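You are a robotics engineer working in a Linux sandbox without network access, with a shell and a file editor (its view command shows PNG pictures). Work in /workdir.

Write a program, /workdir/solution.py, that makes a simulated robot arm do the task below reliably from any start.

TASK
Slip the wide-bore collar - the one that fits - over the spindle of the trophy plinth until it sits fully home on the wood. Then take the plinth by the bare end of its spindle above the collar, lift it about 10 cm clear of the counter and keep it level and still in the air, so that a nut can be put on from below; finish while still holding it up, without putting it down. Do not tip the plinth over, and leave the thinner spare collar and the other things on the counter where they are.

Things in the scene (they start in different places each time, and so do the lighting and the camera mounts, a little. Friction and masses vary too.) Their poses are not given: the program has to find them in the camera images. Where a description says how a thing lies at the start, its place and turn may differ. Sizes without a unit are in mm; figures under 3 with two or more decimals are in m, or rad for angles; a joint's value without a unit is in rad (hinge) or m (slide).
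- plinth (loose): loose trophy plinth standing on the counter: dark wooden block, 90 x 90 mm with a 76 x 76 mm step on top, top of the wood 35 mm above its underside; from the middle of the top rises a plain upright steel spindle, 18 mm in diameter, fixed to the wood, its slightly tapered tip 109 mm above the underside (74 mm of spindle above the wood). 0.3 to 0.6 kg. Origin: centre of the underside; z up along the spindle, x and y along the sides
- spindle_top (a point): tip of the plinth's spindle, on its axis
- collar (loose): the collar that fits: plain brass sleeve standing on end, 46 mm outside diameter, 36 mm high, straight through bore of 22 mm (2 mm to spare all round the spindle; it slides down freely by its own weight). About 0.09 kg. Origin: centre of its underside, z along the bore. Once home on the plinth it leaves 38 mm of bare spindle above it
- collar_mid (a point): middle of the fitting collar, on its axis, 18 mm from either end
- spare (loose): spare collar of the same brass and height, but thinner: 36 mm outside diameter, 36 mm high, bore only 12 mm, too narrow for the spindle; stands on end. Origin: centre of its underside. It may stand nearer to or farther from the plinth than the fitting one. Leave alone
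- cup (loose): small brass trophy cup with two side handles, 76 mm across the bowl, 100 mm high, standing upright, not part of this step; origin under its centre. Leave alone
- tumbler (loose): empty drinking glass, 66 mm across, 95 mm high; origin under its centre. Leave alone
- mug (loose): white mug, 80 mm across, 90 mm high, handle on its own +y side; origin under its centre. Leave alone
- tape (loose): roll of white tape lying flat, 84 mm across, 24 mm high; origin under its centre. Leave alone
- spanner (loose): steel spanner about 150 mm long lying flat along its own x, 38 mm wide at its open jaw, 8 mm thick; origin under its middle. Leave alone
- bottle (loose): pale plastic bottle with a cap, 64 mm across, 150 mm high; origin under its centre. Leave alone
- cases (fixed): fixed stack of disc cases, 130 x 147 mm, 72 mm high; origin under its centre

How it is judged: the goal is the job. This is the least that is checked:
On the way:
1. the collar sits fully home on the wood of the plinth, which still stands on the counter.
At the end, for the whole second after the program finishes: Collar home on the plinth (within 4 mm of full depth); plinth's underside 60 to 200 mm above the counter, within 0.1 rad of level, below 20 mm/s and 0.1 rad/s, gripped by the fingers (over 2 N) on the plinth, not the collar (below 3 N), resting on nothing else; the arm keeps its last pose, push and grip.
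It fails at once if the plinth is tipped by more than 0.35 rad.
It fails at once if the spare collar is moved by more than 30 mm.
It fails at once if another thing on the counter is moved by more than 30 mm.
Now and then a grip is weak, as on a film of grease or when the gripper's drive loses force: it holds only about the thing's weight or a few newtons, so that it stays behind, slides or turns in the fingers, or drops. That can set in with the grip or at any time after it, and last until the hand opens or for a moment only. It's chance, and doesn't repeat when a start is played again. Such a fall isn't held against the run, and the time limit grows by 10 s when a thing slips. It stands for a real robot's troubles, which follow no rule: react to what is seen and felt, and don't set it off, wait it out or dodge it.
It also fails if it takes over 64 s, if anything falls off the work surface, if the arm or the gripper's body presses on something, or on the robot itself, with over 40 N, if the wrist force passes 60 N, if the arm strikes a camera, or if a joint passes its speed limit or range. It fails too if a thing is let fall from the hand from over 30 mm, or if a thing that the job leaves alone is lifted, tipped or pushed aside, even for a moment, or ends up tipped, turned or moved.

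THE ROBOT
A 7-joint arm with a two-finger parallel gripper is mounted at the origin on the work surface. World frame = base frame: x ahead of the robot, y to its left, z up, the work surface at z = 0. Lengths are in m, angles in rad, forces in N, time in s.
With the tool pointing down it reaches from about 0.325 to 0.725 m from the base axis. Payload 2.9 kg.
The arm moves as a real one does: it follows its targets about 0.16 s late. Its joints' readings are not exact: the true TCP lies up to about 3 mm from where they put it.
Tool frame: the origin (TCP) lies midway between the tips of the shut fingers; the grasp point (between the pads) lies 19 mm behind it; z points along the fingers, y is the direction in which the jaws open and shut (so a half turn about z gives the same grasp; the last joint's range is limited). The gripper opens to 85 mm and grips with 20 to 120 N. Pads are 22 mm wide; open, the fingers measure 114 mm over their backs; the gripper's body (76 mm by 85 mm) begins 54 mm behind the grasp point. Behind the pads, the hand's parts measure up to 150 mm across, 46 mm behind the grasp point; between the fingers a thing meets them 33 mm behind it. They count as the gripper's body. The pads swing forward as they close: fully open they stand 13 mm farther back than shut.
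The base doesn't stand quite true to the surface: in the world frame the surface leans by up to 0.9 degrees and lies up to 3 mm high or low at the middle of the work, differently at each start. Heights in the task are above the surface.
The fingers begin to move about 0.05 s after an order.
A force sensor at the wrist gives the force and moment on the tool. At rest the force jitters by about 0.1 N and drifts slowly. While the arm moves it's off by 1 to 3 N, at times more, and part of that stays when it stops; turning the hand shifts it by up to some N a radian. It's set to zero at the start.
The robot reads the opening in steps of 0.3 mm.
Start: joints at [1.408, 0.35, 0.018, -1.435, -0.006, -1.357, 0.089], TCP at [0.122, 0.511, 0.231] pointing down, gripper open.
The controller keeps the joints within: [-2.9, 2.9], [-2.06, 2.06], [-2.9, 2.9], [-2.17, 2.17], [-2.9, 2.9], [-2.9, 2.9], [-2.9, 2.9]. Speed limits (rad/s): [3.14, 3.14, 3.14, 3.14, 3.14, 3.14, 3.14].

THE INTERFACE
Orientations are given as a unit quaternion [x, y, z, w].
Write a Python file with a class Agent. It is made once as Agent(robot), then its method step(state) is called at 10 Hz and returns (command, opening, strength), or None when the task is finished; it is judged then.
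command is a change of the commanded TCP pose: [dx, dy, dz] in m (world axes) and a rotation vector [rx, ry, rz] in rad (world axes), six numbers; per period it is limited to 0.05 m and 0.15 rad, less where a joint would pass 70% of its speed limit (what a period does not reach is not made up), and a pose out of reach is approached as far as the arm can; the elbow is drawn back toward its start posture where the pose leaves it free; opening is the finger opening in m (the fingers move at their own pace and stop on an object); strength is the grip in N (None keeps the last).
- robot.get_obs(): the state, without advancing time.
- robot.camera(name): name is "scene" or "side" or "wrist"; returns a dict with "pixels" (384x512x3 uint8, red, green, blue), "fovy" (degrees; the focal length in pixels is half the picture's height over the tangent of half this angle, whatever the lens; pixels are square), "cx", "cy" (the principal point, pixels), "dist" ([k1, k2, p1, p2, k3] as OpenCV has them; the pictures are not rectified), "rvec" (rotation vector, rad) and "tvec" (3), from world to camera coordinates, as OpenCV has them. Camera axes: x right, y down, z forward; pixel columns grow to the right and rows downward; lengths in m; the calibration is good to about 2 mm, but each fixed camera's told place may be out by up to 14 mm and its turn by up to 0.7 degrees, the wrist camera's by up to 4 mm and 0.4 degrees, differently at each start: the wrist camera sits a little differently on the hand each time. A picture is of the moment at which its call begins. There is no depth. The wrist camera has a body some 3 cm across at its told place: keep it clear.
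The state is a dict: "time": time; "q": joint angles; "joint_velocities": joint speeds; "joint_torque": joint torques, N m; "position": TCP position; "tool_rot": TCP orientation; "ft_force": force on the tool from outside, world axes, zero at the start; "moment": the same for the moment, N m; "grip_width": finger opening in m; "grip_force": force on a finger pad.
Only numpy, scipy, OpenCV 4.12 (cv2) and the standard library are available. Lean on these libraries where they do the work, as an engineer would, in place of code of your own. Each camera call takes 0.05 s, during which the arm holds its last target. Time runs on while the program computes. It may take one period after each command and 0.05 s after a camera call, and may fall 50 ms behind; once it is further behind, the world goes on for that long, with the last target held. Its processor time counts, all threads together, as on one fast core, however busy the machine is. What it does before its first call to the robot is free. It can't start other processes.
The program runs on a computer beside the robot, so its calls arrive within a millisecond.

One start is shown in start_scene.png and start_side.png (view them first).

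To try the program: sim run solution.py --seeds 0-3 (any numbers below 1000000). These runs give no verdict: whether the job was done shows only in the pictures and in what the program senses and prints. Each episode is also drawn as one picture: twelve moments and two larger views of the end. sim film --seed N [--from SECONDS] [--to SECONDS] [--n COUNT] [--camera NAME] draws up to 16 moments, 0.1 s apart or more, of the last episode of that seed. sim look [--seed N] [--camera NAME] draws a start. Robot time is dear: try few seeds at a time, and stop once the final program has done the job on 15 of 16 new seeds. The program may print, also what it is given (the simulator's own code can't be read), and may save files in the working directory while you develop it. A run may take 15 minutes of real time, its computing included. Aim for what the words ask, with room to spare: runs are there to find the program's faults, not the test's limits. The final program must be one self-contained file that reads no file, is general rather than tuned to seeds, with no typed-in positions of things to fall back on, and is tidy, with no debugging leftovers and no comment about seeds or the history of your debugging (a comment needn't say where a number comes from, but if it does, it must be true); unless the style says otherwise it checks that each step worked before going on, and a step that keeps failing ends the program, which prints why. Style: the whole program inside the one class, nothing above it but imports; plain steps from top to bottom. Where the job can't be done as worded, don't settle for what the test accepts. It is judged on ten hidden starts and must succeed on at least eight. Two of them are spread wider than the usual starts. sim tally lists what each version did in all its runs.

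```bash
cd /workdir; ls -la; sim --help; nproc; python3 -V
```

View /workdir/start_scene.png

View /workdir/start_side.png

```text
total 500
drwxr-xr-x  3 agent agent   4096 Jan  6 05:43 .
drwxr-xr-x 23 root  root    4096 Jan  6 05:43 ..
drwxr-xr-x  2 agent agent   4096 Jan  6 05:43 pics
-rw-r--r--  1 agent agent 250185 Jan  1  1970 start_scene.png
-rw-r--r--  1 agent agent 243547 Jan  1  1970 start_side.png
usage: sim [-h] {run,look,film,tally} ...

positional arguments:
  {run,look,film,tally}

options:
  -h, --help            show this help message and exit
4
Python 3.13.15
```

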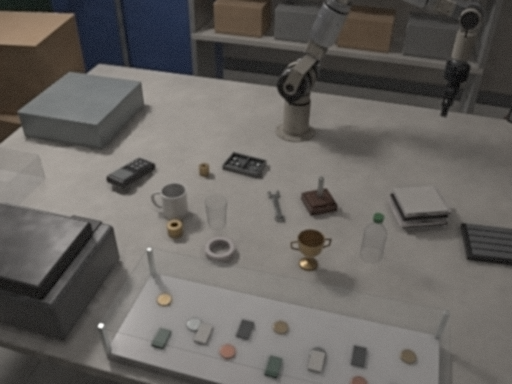

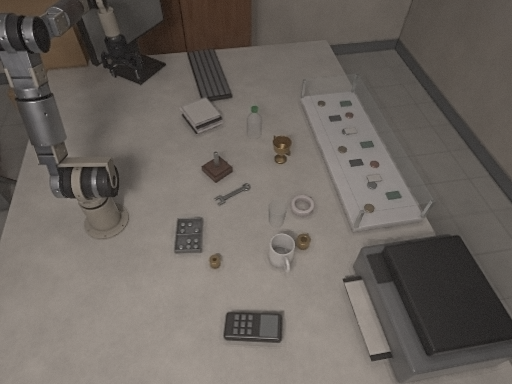

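```bash
cd /workdir; sim run --help; sim look --help; sim film --help; sim tally --help; for s in 0 1 2 3 4 5; do sim look --seed $s; done; sim look --seed 0 --camera wrist; ls pics
```

```text
usage: sim run [-h] [--seeds SEEDS] [--film] program

positional arguments:
  program

options:
  -h, --help     show this help message and exit
  --seeds SEEDS
  --film
usage: sim look [-h] [--seed SEED] [--camera CAMERA]

options:
  -h, --help       show this help message and exit
  --seed SEED
  --camera CAMERA
usage: sim film [-h] [--seed SEED] [--from START] [--to STOP] [--n N]
                [--camera CAMERA]

options:
  -h, --help       show this help message and exit
  --seed SEED
  --from START
  --to STOP
  --n N
  --camera CAMERA
usage: sim tally [-h] [program]

positional arguments:
  program

options:
  -h, --help  show this help message and exit
picture: /workdir/pics/look_1.png
picture: /workdir/pics/look_2.png
picture: /workdir/pics/look_3.png
picture: /workdir/pics/look_4.png
picture: /workdir/pics/look_5.png
picture: /workdir/pics/look_6.png
picture: /workdir/pics/look_7.png
look_1.png
look_2.png
look_3.png
look_4.png
look_5.png
look_6.png
look_7.png
```

View /workdir/pics/look_1.png

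View /workdir/pics/look_2.png

View /workdir/pics/look_7.png

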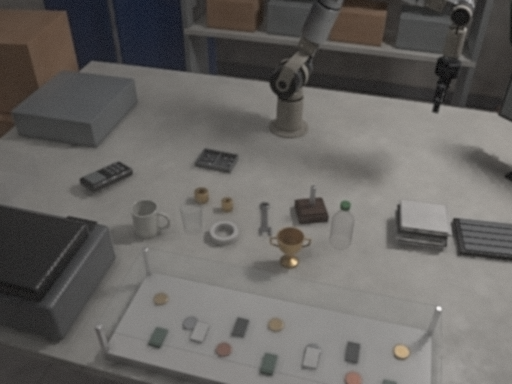

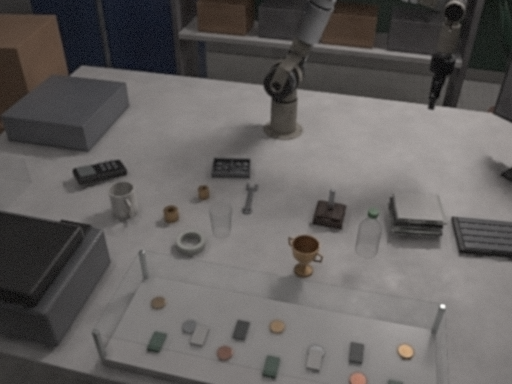

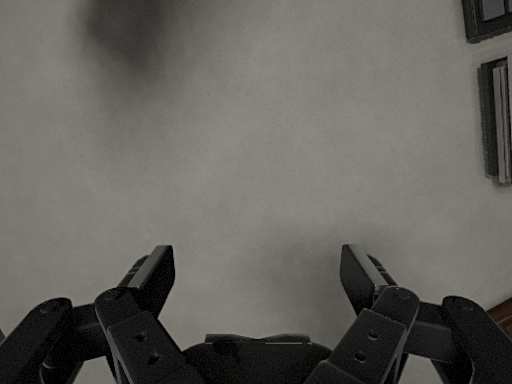

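```bash
cd /workdir; mkdir -p data; cat > probe0.py <<'E'
import numpy as np, pickle, os
from scipy.spatial.transform import Rotation as R
class Agent:
    def __init__(s, robot): s.r=robot
    def step(s, st):
        d={n:s.r.camera(n) for n in ('scene','side','wrist')}
        d['st']=st
        import time
        pickle.dump(d,open('/workdir/data/start_%d.pkl'%time.time_ns(),'wb'))
        for n in ('scene','side','wrist'):
            c=d[n]; Rm=R.from_rotvec(c['rvec']).as_matrix(); p=-Rm.T@np.array(c['tvec'])
            print(n,c['fovy'],c['cx'],c['cy'],c['dist'],p)
        T=R.from_quat(st['tool_rot']).as_matrix()
        print(st, T, T.T@(p-st['position']), T.T@Rm.T)
        return None
E
time sim run probe0.py --seeds 0-1; ls data pics
```

```text
seed 0: ran (1.45 s)
  peaks (forces smoothed over 0.04 s; joint_speed as a share of its limit): {'wrist_N': 0.02, 'joint_speed': 0.0}
  printed:
    scene 40.661218002299364 253.86847399641897 193.77650802405617 [-0.07223908  0.          0.          0.          0.        ] [1.69525803 0.2999162  1.07931155]
    side 55.504908045927976 254.12903718265335 187.51398330286654 [0.03372815 0.         0.         0.         0.        ] [ 0.38613745 -0.83040982  1.09813308]
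    wrist 68.55381773346366 258.5564981352383 191.36790022427766 [-0.02260098  0.          0.          0.          0.        ] [0.1388432  0.58216462 0.37336257]
    {'time': 0.0, 'q': array([ 1.40481792e+00,  3.49788889e-01,  2.23315963e-02, -1.43474511e+00,
           -1.07292511e-03, -1.35558606e+00,  9.07407348e-02]), 'joint_velocities': array([-1.39906876e-03, -1.17452514e-03, -1.30408633e-03,  9.38069103e-04,
            3.02260247e-04,  1.11745538e-03,  4.64843561e-05]), 'joint_torque': array([-3.75834639e-01, -3.53442539e+01, -1.15112024e+00,  1.72129978e+01,
           -1.16361130e+00, -5.72693382e-02,  1.49802150e-02]), 'position': array([0.11965858, 0.51176084, 0.23076221]), 'tool_rot': array([ 0.78527293,  0.61914046, -0.00170664, -0.00293162]), 'ft_force': array([0., 0., 0.]), 'moment': array([-0.00348258, -0.00225266, -0.00523835]), 'grip_force': 0.0, 'grip_width': 0.085536} [[ 2.33324345e-01  9.72378490e-01 -6.31053639e-03]
     [ 9.72398503e-01 -2.33312982e-01  2.49094477e-03]
     [ 9.49811052e-04 -6.71755419e-03 -9.99976986e-01]] [ 0.07307221  0.00127067 -0.14254277] [[-3.71008381e-04 -9.58563530e-01 -2.84878608e-01]
     [ 9.99999600e-01 -5.87408127e-04  6.74181104e-04]
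     [-8.13585428e-04 -2.84878244e-01  9.58563365e-01]]
seed 1: ran (1.45 s)
  peaks (forces smoothed over 0.04 s; joint_speed as a share of its limit): {'wrist_N': 0.44, 'joint_speed': 0.0}
  printed:
    scene 40.661218002299364 253.86847399641897 193.77650802405617 [-0.07223908  0.          0.          0.          0.        ] [1.71389714 0.29067899 1.01329068]
    side 55.504908045927976 254.12903718265335 187.51398330286654 [0.03372815 0.         0.         0.         0.        ] [ 0.39954317 -0.80679578  1.11986204]
    wrist 68.55381773346366 258.5564981352383 191.36790022427766 [-0.02260098  0.          0.          0.          0.        ] [0.13462829 0.5829434  0.37327619]
    {'time': 0.0, 'q': array([ 1.41220437e+00,  3.49810135e-01,  2.23482073e-02, -1.43477478e+00,
           -1.08520471e-03, -1.35671641e+00,  9.10386008e-02]), 'joint_velocities': array([-0.0057665 , -0.00106143, -0.00152738,  0.00193194, -0.00023437,
            0.00046619,  0.00045044]), 'joint_torque': array([-7.19181451e-01, -3.49017939e+01, -1.63810029e+00,  1.72704229e+01,
           -1.13651001e+00, -6.90721195e-03,  1.47621887e-02]), 'position': array([0.11582108, 0.51227143, 0.23073959]), 'tool_rot': array([ 0.78306698,  0.6219286 , -0.00214305, -0.00251512]), 'ft_force': array([0., 0., 0.]), 'moment': array([ 0.00516926, -0.01182702,  0.00349914]), 'grip_force': 0.0, 'grip_width': 0.085536} [[ 2.26400443e-01  9.74012724e-01 -6.48475550e-03]
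     [ 9.74034285e-01 -2.26396977e-01  1.27335681e-03]
     [-2.27863300e-04 -6.60466273e-03 -9.99978163e-01]] [ 0.07306241  0.00137713 -0.14256545] [[-5.67229647e-04 -9.58554063e-01 -2.84910138e-01]
     [ 9.99999444e-01 -7.96991311e-04  6.90498166e-04]
     [-8.88950727e-04 -2.84909588e-01  9.58553982e-01]]
2 run
data:
start_1799214262629432127.pkl
start_1799214263112564237.pkl

pics:
look_1.png
look_2.png
look_3.png
look_4.png
look_5.png
look_6.png
look_7.png

real	0m5.785s
user	0m0.051s
sys	0m0.004s
```

```bash
cd /workdir; for s in 0 1 2 3 4 5 6 7 8 9 10 11; do sim look --seed $s --camera side; done >/dev/null; python3 -c "
import cv2,numpy as np
im=[cv2.imread(f'pics/look_{i}.png')[60:350,100:440] for i in range(8,20)]
im=[cv2.resize(i,None,fx=1.4,fy=1.4,interpolation=cv2.INTER_CUBIC) for i in im]
cv2.imwrite('m.png',np.vstack([np.hstack(im[i:i+4]) for i in (0,4,8)]))"
```

View /workdir/m.png

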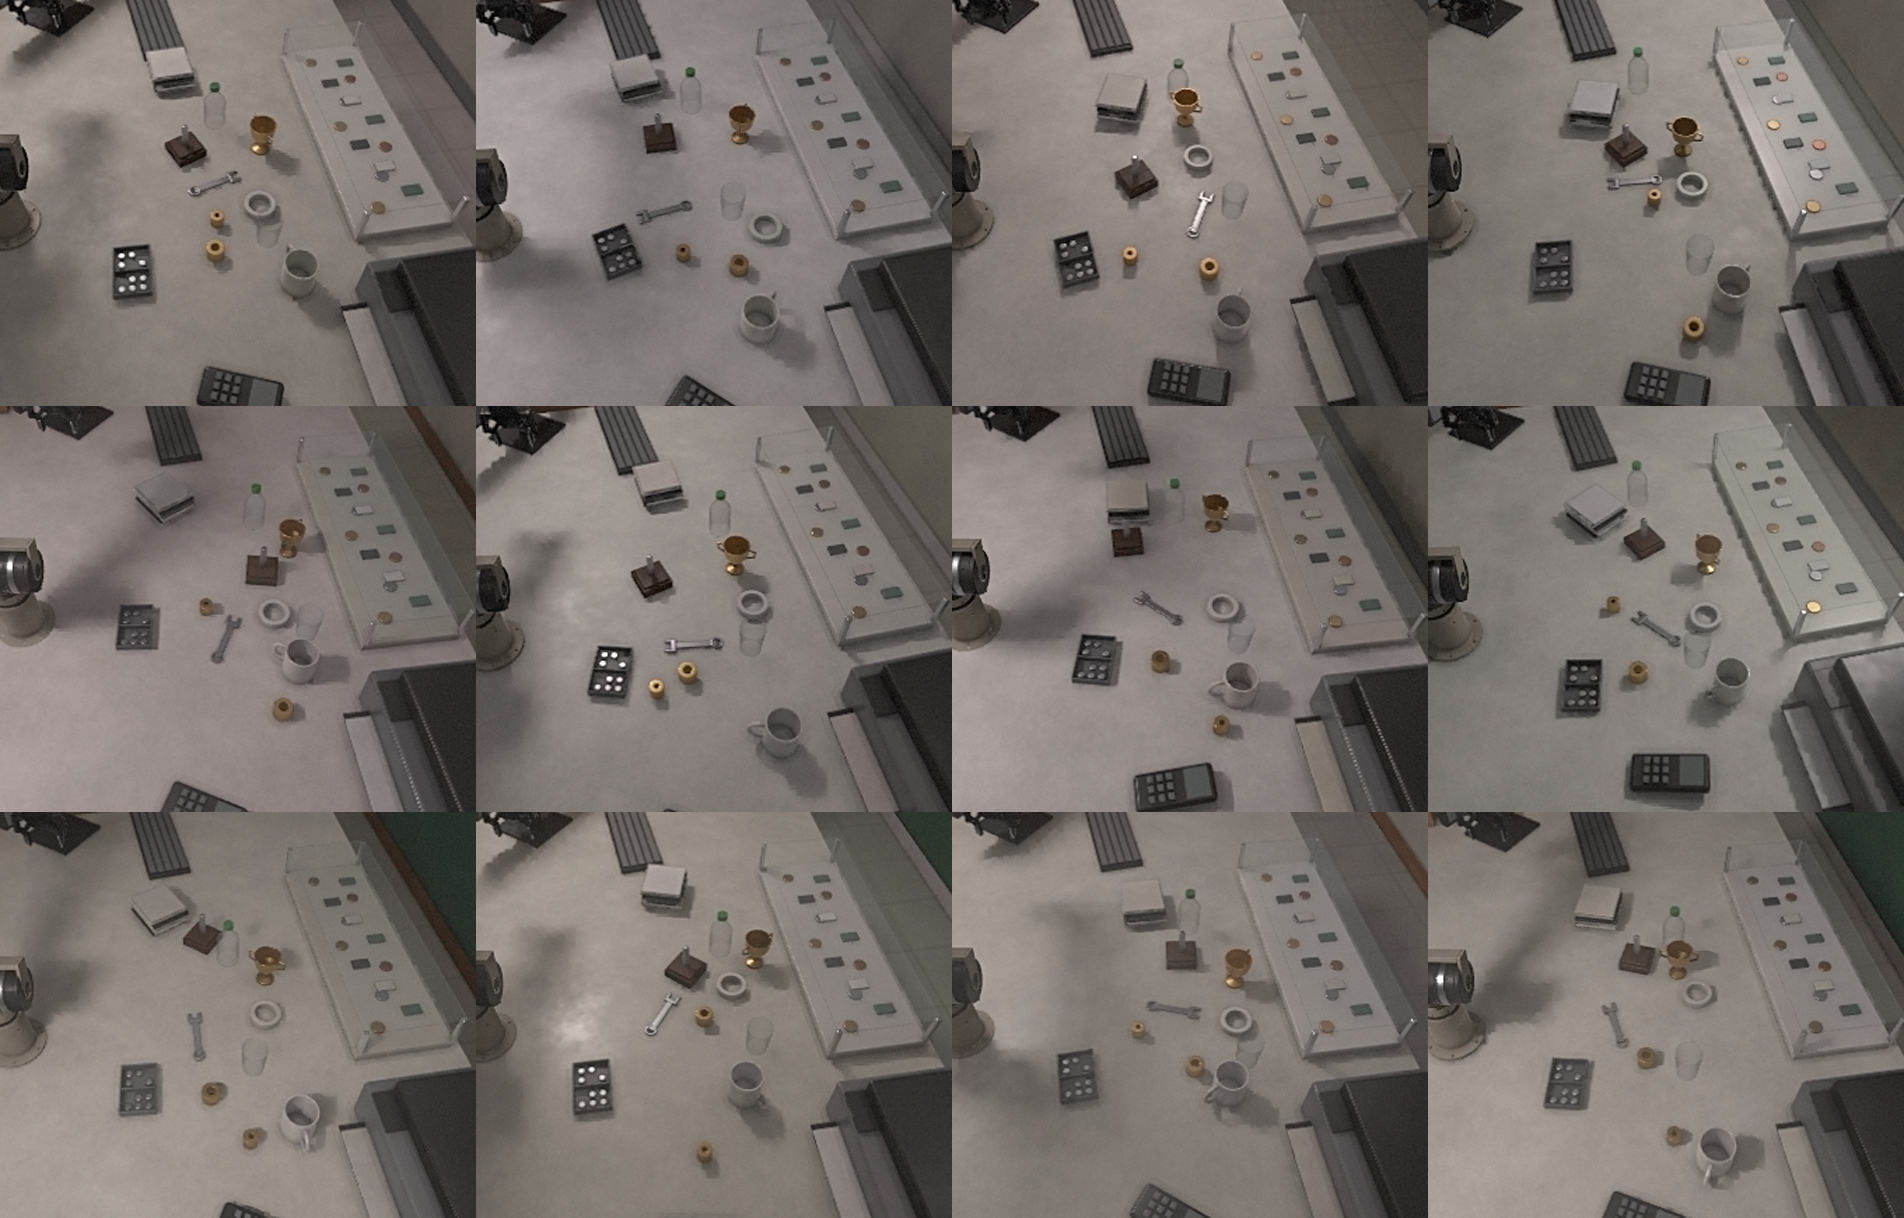

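```bash
cd /workdir; cat > col.py <<'E'
import cv2,numpy as np
out=[]
for i in [1,2,3,4,5,6,8,9,12,14,16,18]:
    im=cv2.imread(f'pics/look_{i}.png')[...,::-1].astype(np.float32)
    w=np.median(im[120:300,120:400].reshape(-1,3),0)
    n=cv2.GaussianBlur(im,(0,0),0.8)/w
    r,g,b=n.transpose(2,0,1)
    s=(r+g+b)/3
    brass=((g-b)/(s+0.05)>0.2)&(r>g)
    wood=((r-g)/(s+0.05)>0.12)&(s<0.6)&~brass
    o=(np.clip(n*.6,0,1)*255).astype(np.uint8); o[brass]=(255,255,0); o[wood]=(255,0,0)
    out.append(o[...,::-1]); print(w)
cv2.imwrite('m.png',np.vstack([np.hstack(out[i:i+4]) for i in (0,4,8)]))
E
python3 col.py
```

View /workdir/m.png

```text
[129. 127. 123.]
[128. 124. 122.]
[135. 130. 127.]
[129. 125. 119.]
[137. 131. 129.]
[135. 131. 127.]
[135. 127. 121.]
[131. 126. 124.]
[133. 123. 121.]
[131. 123. 120.]
[138. 131. 124.]
[130. 123. 118.]
```

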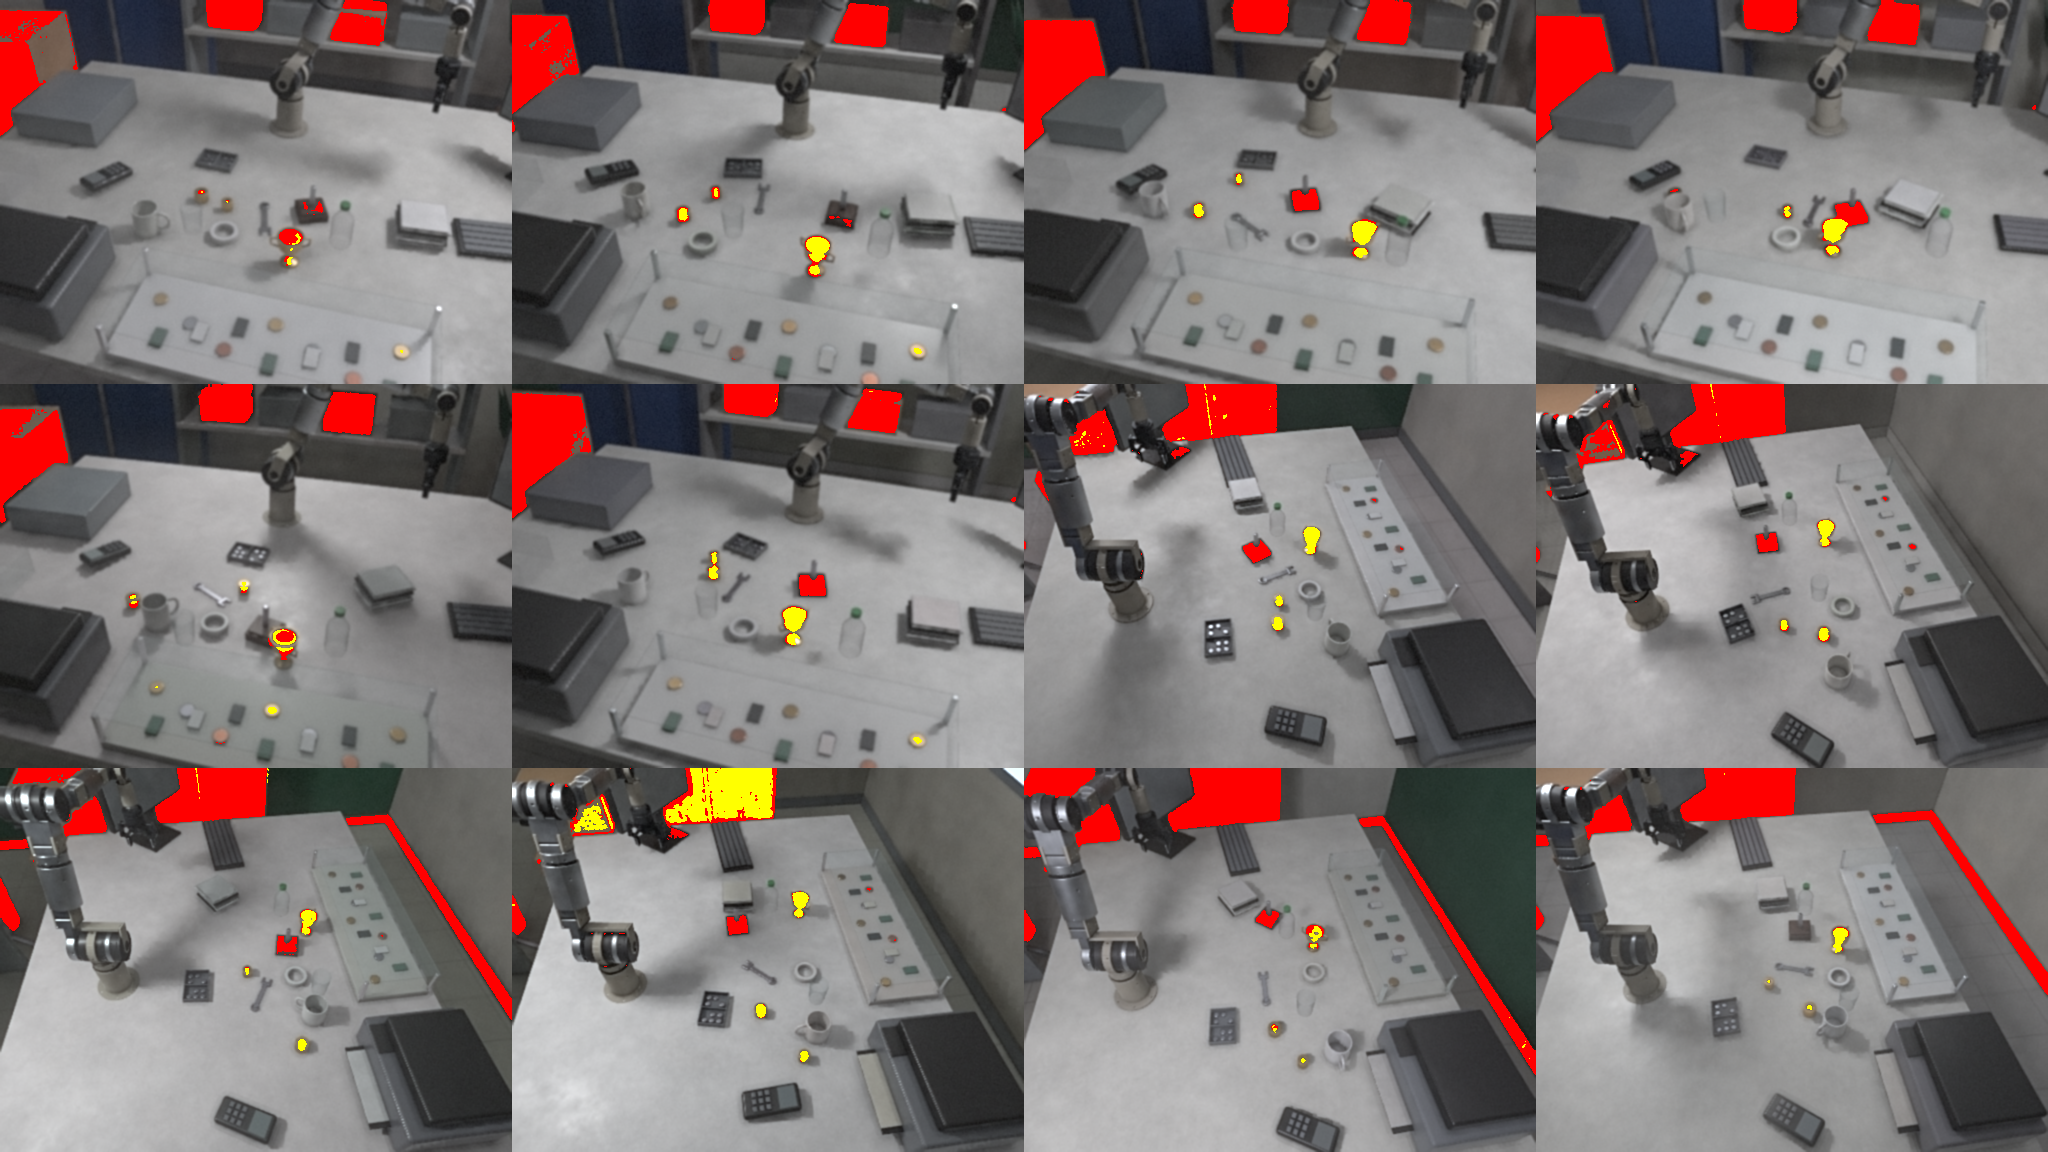

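```bash
cd /workdir; cat > probe1.py <<'E'
import numpy as np, pickle, time
from scipy.spatial.transform import Rotation as R
class Agent:
    def __init__(s, robot): s.r=robot; s.g=s.main(); s.log=[]; s.tr=[]
    def step(s, st):
        s.st=st; s.tr.append(st)
        return next(s.g,None)
    def go(s,p,Rm,T):
        p0,R0=s.p.copy(),s.R
        rv=(Rm*R0.inv()).as_rotvec(); n=int(T*10)
        for i in range(1,n+1):
            u=i/n; u=u*u*(3-2*u)
            pn=p0+(p-p0)*u; Rn=R.from_rotvec(rv*u)*R0
            c=np.r_[pn-s.p,(Rn*s.R.inv()).as_rotvec()]; s.p,s.R=pn,Rn
            yield c,0.085,40
    def main(s):
        s.p=s.st['position'].copy(); s.R=R.from_quat(s.st['tool_rot'])
        for n in('scene','side'): s.log.append((n,s.r.camera(n),s.st))
        for k,az in enumerate((0.55,0.2,-0.15,-0.5)):
            Rm=R.from_euler('ZYX',[az,-0.29,np.pi])
            p=np.array([0.47*np.cos(az),0.47*np.sin(az),0.28])
            yield from s.go(p,Rm,1.6 if k==0 else 0.8)
            if k==2: s.log.append(('mov',s.r.camera('wrist'),s.st))
            for i in range(4):
                yield np.zeros(6),0.085,40
                print(round(s.st['time'],2),np.round((s.st['position']-p)*1e3,1),np.round((R.from_quat(s.st['tool_rot'])*Rm.inv()).as_rotvec(),4),s.st['ft_force'].round(1))
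            s.log.append(('wrist',s.r.camera('wrist'),s.st))
        print(s.st['q'])
        pickle.dump((s.log,s.tr),open('/workdir/data/sw_%d.pkl'%time.time_ns(),'wb'))
E
sim run probe1.py --seeds 0 ; sim run probe1.py --seeds 4,8,10,3,6 | grep -v '^    '; cat > show.py <<'E'
import pickle,glob,cv2,numpy as np
rows=[]
for f in sorted(glob.glob('data/sw_*')):
    L,_=pickle.load(open(f,'rb'))
    rows.append(np.hstack([c['pixels'][...,::-1] for n,c,s in L if n=='wrist']))
cv2.imwrite('m.png',np.vstack(rows[:3]));cv2.imwrite('m2.png',np.vstack(rows[3:]))
E
python3 show.py
```

```text
seed 0: ran (7.25 s)
  peaks (forces smoothed over 0.04 s; joint_speed as a share of its limit): {'wrist_N': 2.27, 'joint_speed': 0.16}
  printed:
    1.8 [-1.2 -3.4 -0.8] [-0.0129  0.0018  0.0006] [ 0.2 -0.1 -0. ]
    1.9 [ 1.5 -4.5  0. ] [-0.0097 -0.0009 -0.0047] [ 0.6 -0.3 -0. ]
    2.0 [ 1.3 -2.1  0. ] [-0.0083 -0.0013 -0.0009] [ 0.4 -0.3 -0.1]
    2.1 [-0.3  2.3 -0.2] [-0.0075 -0.0012  0.0082] [-0.2 -0.6 -0.3]
    3.05 [-1.1 -2.   1.3] [-0.0079 -0.0021  0.0023] [ 0.6 -0.6  0.2]
    3.15 [ 0.7 -3.3  1. ] [-0.0071 -0.0015 -0.0028] [ 0.6 -0.7 -0.3]
    3.25 [ 1.2 -0.8  0.7] [-0.0067 -0.0009  0.0013] [ 0.6 -0.4  0.2]
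    3.35 [1.1 2.4 0.5] [-0.0062 -0.0004  0.0074] [ 0.1 -0.6 -0. ]
    4.35 [-0.5 -2.2  0.4] [-0.0084  0.0028 -0.001 ] [ 0.2 -1.  -0.5]
    4.45 [ 0.9 -1.   0.4] [-0.0074  0.0025  0.0008] [ 0.6 -0.2 -0.4]
    4.55 [1.9 1.4 0.2] [-0.0067  0.0028  0.0054] [ 0.5 -0.1 -0.2]
    4.65 [ 2.7  2.8 -0.1] [-0.0056  0.003   0.0071] [ 0.5 -0.1 -0. ]
    5.6 [-1.6 -0.4  0.7] [-0.0082  0.0057  0.0018] [-0.  -0.6  0.3]
    5.7 [-1.5 -3.3  0.7] [-0.007   0.0048 -0.0054] [-0.  -1.1  0.1]
    5.8 [ 1.1 -1.   0.4] [-0.0058  0.0046  0.0003] [ 0.2 -0.9  0.2]
    5.9 [4.1 3.3 0.1] [-0.0045  0.0045  0.0098] [ 0.3 -0.9  0.5]
    [ 0.04520827  0.07892588 -0.4304891  -1.69305294 -0.004877   -1.09087936
      0.11156522]
seed 0 drawn, picture: /workdir/pics/film_3_0.png
1 run
seed 4: ran (7.25 s)
  peaks (forces smoothed over 0.04 s; joint_speed as a share of its limit): {'wrist_N': 2.64, 'joint_speed': 0.17}
  printed:
seed 8: ran (7.25 s)
  peaks (forces smoothed over 0.04 s; joint_speed as a share of its limit): {'wrist_N': 2.31, 'joint_speed': 0.17}
  printed:
seed 10: ran (7.25 s)
  peaks (forces smoothed over 0.04 s; joint_speed as a share of its limit): {'wrist_N': 2.36, 'joint_speed': 0.16}
  printed:
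seed 3: ran (7.25 s)
  peaks (forces smoothed over 0.04 s; joint_speed as a share of its limit): {'wrist_N': 2.23, 'joint_speed': 0.17}
  printed:
seed 6: ran (7.25 s)
  peaks (forces smoothed over 0.04 s; joint_speed as a share of its limit): {'wrist_N': 2.41, 'joint_speed': 0.16}
  printed:
seed 3 drawn, picture: /workdir/pics/film_8_3.png
seed 4 drawn, picture: /workdir/pics/film_8_4.png
seed 6 drawn, picture: /workdir/pics/film_8_6.png
seed 8 drawn, picture: /workdir/pics/film_8_8.png
seed 10 drawn, picture: /workdir/pics/film_8_10.png
5 run
```

View /workdir/m.png

View /workdir/m2.png

View /workdir/pics/film_3_0.png

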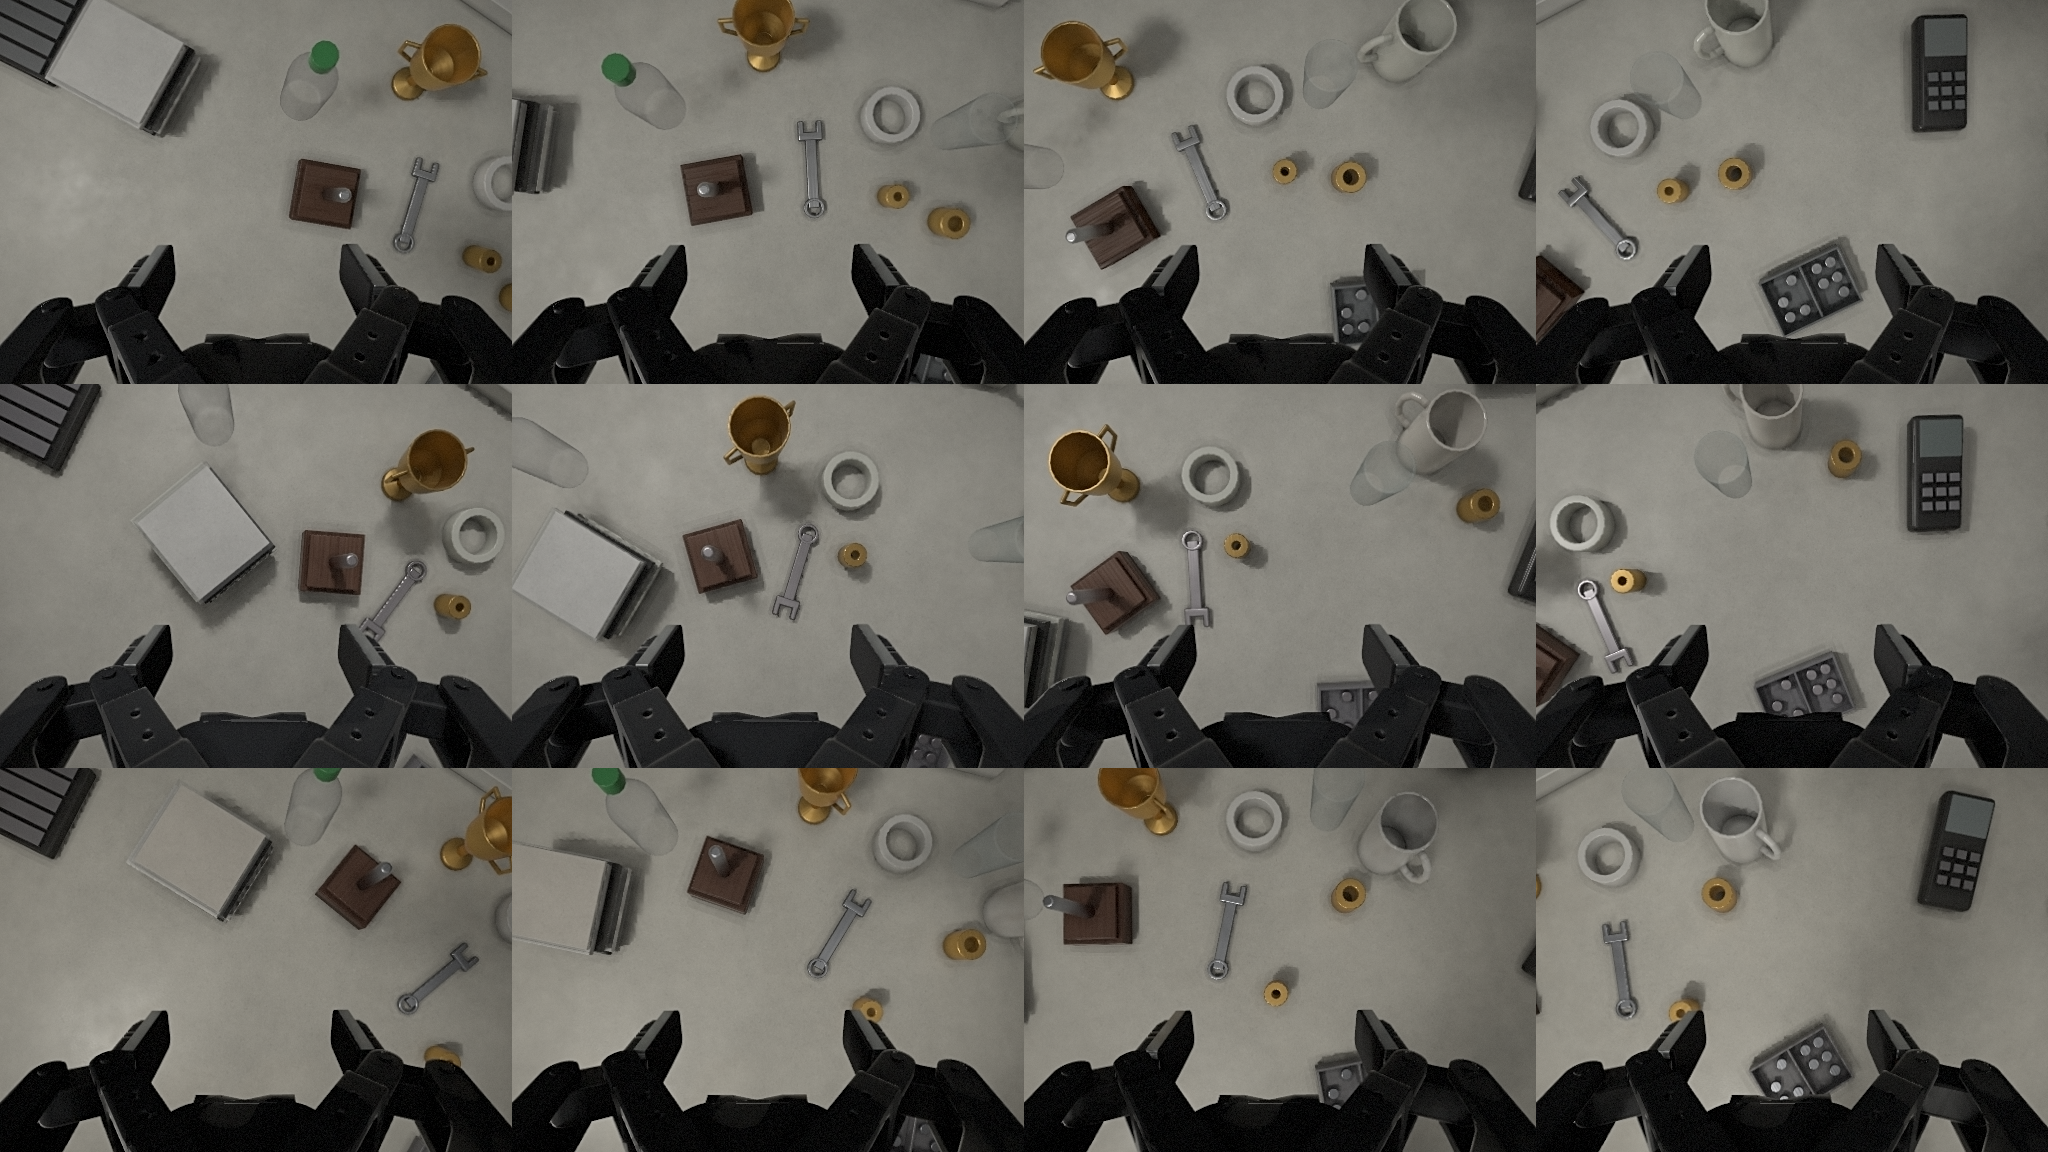

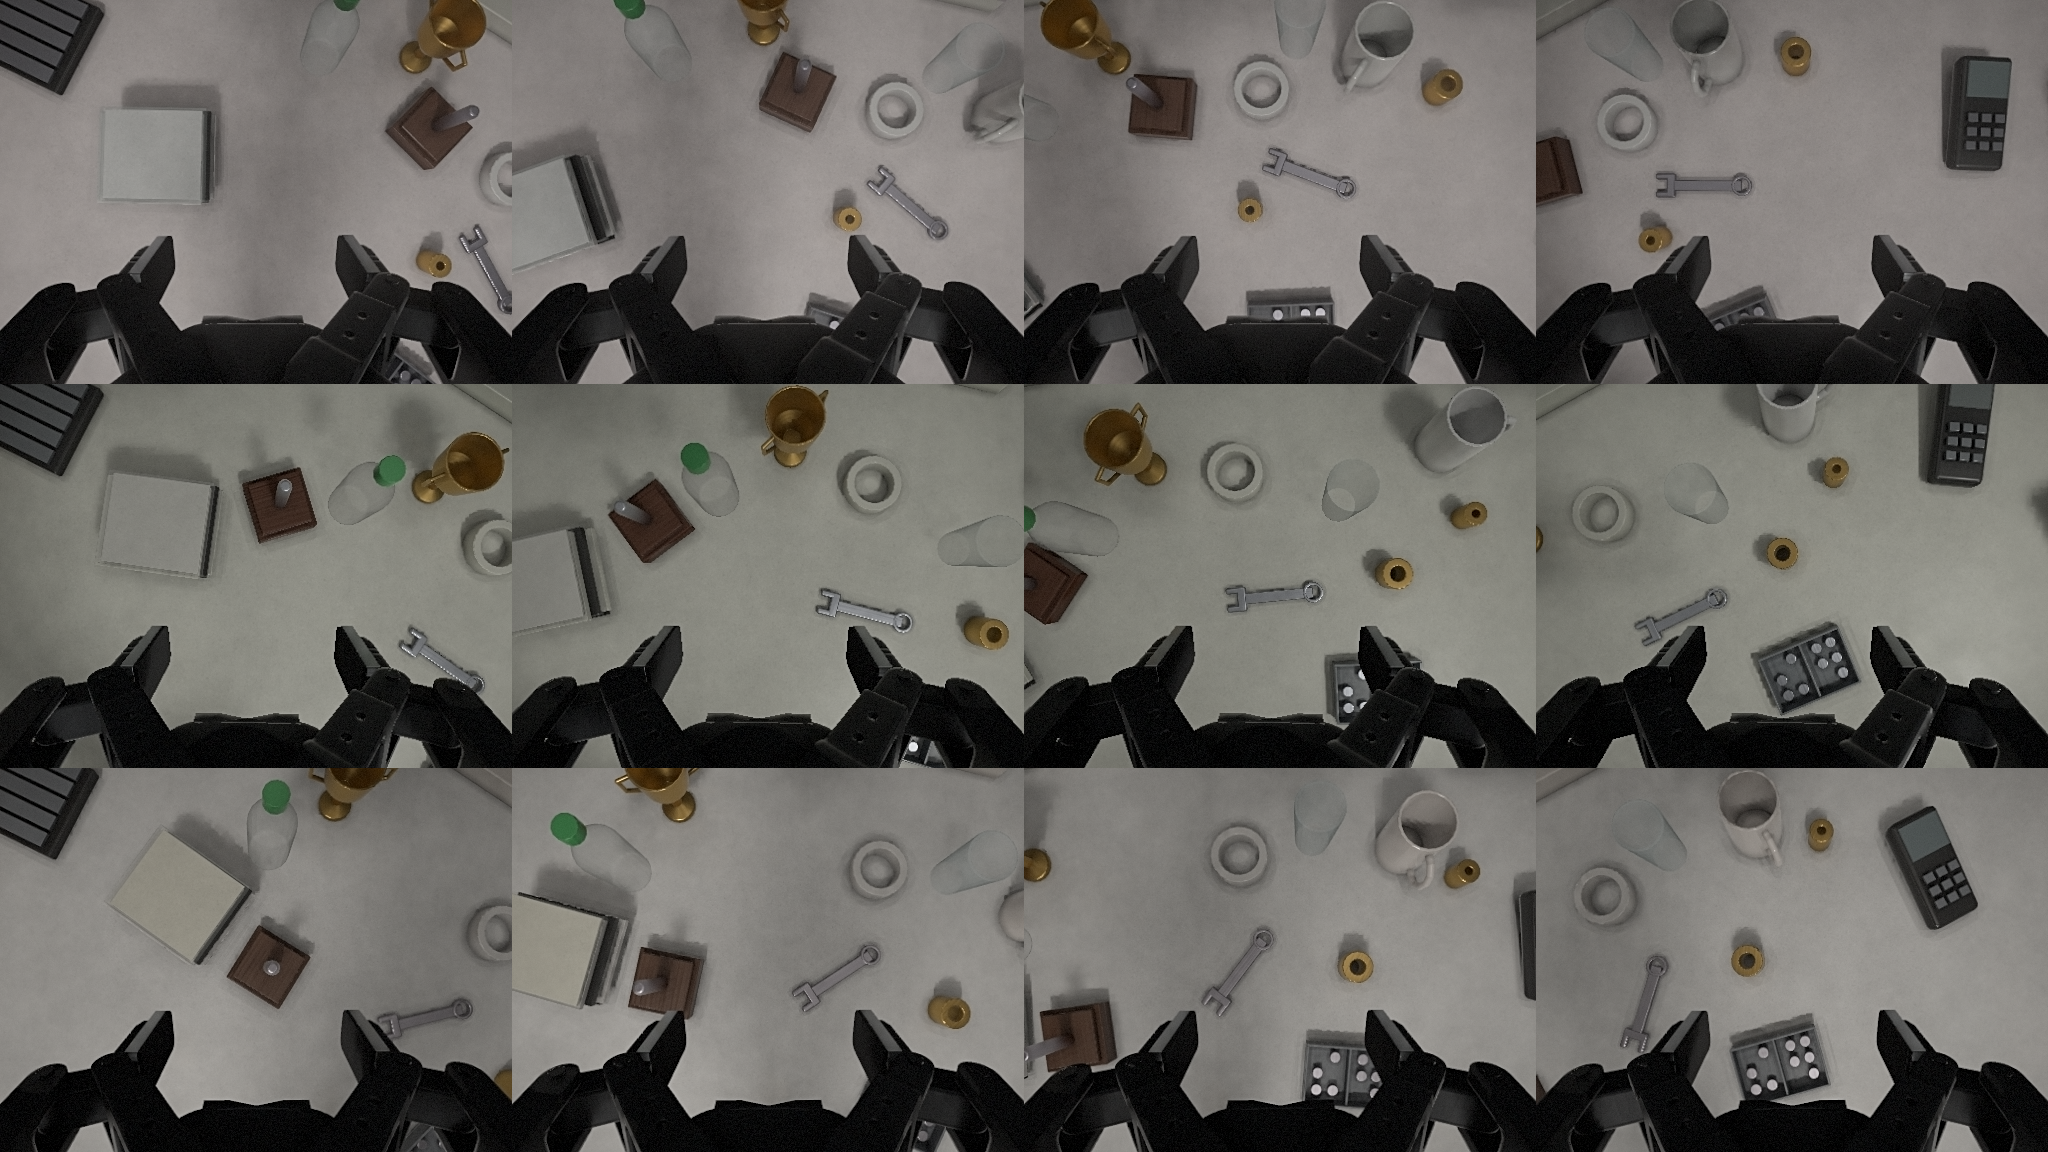

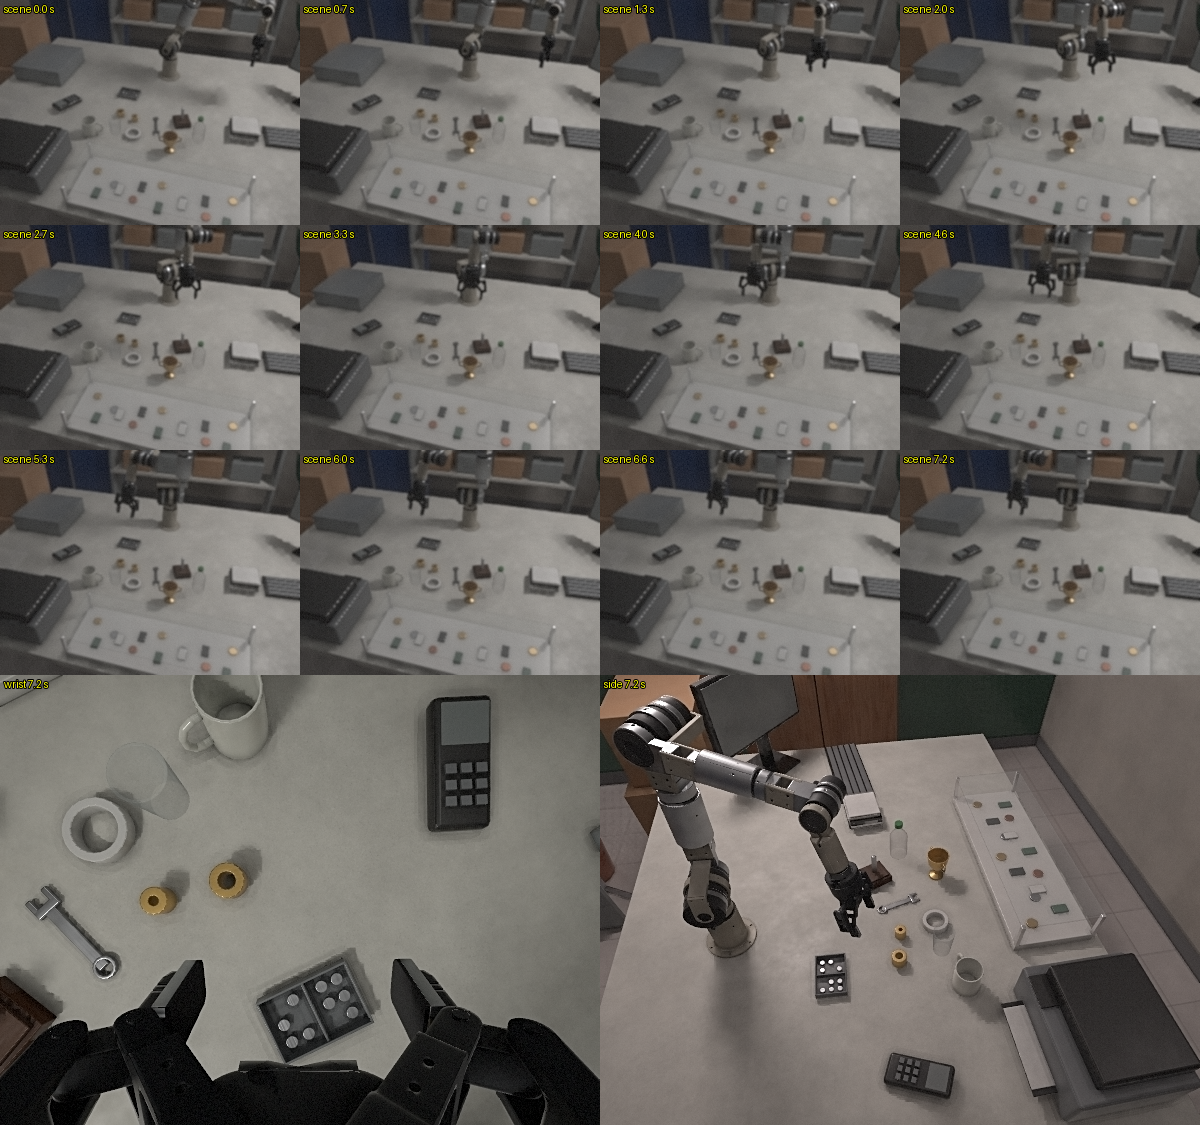

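```bash
cd /workdir; cat > dev1.py <<'E'
import pickle,glob,cv2,numpy as np,time
from scipy.spatial.transform import Rotation as R
from scipy import ndimage
def view(c):
    f=192/np.tan(np.radians(c['fovy'])/2)
    K=np.array([[f,0,c['cx']],[0,f,c['cy']],[0,0,1]])
    img=cv2.undistort(c['pixels'],K,np.array(c['dist'])).astype(np.float32)
    w=np.median(img[:235:4,::4].reshape(-1,3),0)
    Rm=R.from_rotvec(c['rvec']).as_matrix()
    return dict(img=img/w,K=K,R=Rm,t=np.array(c['tvec']))
RES=.002;X0,Y0=.2,-.6;SZ=(350,600)
def warp(v,im,z):
    H=v['K']@np.c_[v['R'][:,0]*RES,v['R'][:,1]*RES,v['R']@[X0,Y0,z]+v['t']]
    return cv2.warpPerspective(im,H,SZ,flags=cv2.WARP_INVERSE_MAP|cv2.INTER_LINEAR)
def ring(vs,r,z):
    n=int(r/RES)+4; y,x=np.mgrid[-n:n+1,-n:n+1]; d=np.hypot(x,y); a=2*np.arctan2(y,x)
    k=np.exp(-.5*((d-r/RES)/1.0)**2); k/=k.sum()
    C=S=W=0
    for v in vs:
        g=warp(v,cv2.GaussianBlur(v['img'].mean(2),(0,0),.8),z)
        m=np.zeros((384,512),np.float32); m[5:232,5:-5]=1; m[5:305,185:325]=1; m=warp(v,m,z)
        gx=cv2.Sobel(g,-1,1,0,scale=1/8);gy=cv2.Sobel(g,-1,0,1,scale=1/8)
        e=m/(gx*gx+gy*gy+.008**2)
        C=C+(gx*gx-gy*gy)*e;S=S+2*gx*gy*e;W=W+m
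    F=lambda a,b:cv2.filter2D(a.astype(np.float32),-1,b.astype(np.float32))
    return (F(C,k*np.cos(a))+F(S,k*np.sin(a)))/(F(W,k)+.7)
if __name__=='__main__':
  rows=[]
  for f in sorted(glob.glob('data/sw_*')):
    L,_=pickle.load(open(f,'rb'))
    vs=[view(c) for n,c,s in L if n=='wrist']
    t=time.time()
    mos=np.max([warp(v,v['img'],0.0) for v in vs],0); o=(np.clip(mos*.6,0,1)*255).astype(np.uint8)[...,::-1].copy()
    for nm,rs in dict(tum=[(.033,.095),(.028,0.)],mug=[(.039,.09),(.04,0)],bot=[(.015,.15),(.032,0.)],cup=[(.038,.1),(.025,0)],tape=[(.042,.024),(.026,.024)]).items():
        ss=[ring(vs,*r) for r in rs]; s=sum(ndimage.maximum_filter(a,3) for a in ss)/len(ss)
        j,i=np.unravel_index(s.argmax(),s.shape); s2=s.copy(); cv2.circle(s2,(i,j),12,0,-1)
        print(nm,round(X0+i*RES,3),round(Y0+j*RES,3),[round(float(a[j,i]),2) for a in ss],s.max().round(2),s2.max().round(2))
        cv2.circle(o,(i,j),int(rs[0][0]/RES),(0,0,255)); cv2.putText(o,nm,(i,j),0,.4,(255,0,0))
    print(time.time()-t)
    rows.append(o)
  cv2.imwrite('m.png',np.hstack(rows))
E
python3 dev1.py
```

View /workdir/m.png

```text
tum 0.672 -0.278 [0.41, 0.38] 0.43 0.38
mug 0.682 -0.286 [0.48, 0.31] 0.39 0.34
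bot 0.582 0.282 [0.38, 0.37] 0.42 0.34
cup 0.674 -0.278 [0.39, 0.37] 0.4 0.39
tape 0.642 -0.054 [0.64, 0.6] 0.63 0.44
0.9389591217041016
tum 0.666 0.15 [0.52, 0.34] 0.45 0.34
mug 0.658 -0.322 [0.39, 0.31] 0.38 0.3
bot 0.662 0.016 [0.01, 0.6] 0.33 0.27
cup 0.662 0.148 [0.45, 0.27] 0.4 0.29
tape 0.654 0.01 [0.62, 0.57] 0.61 0.37
0.8981451988220215
tum 0.74 0.08 [0.35, 0.46] 0.44 0.38
mug 0.65 -0.26 [0.44, 0.41] 0.43 0.28
bot 0.588 -0.19 [0.15, 0.48] 0.33 0.32
cup 0.742 0.08 [0.29, 0.39] 0.37 0.37
tape 0.708 -0.064 [0.61, 0.56] 0.59 0.41
0.8187699317932129
tum 0.75 0.16 [0.38, 0.39] 0.42 0.32
mug 0.692 -0.236 [0.45, 0.32] 0.4 0.33
bot 0.666 -0.062 [0.04, 0.51] 0.32 0.3
cup 0.75 0.162 [0.3, 0.4] 0.37 0.31
tape 0.658 -0.064 [0.63, 0.61] 0.62 0.41
0.7972908020019531
tum 0.692 0.106 [0.46, 0.38] 0.43 0.42
mug 0.666 -0.348 [0.38, 0.34] 0.38 0.32
bot 0.598 0.2 [0.5, 0.36] 0.46 0.34
cup 0.692 0.106 [0.48, 0.36] 0.44 0.32
tape 0.66 -0.026 [0.61, 0.52] 0.58 0.34
0.8923194408416748
tum 0.702 0.286 [0.31, 0.44] 0.42 0.42
mug 0.648 -0.286 [0.42, 0.35] 0.42 0.32
bot 0.586 0.338 [0.38, 0.28] 0.37 0.32
cup 0.64 -0.28 [0.35, 0.32] 0.39 0.39
tape 0.662 -0.032 [0.6, 0.58] 0.61 0.46
0.8312830924987793
```

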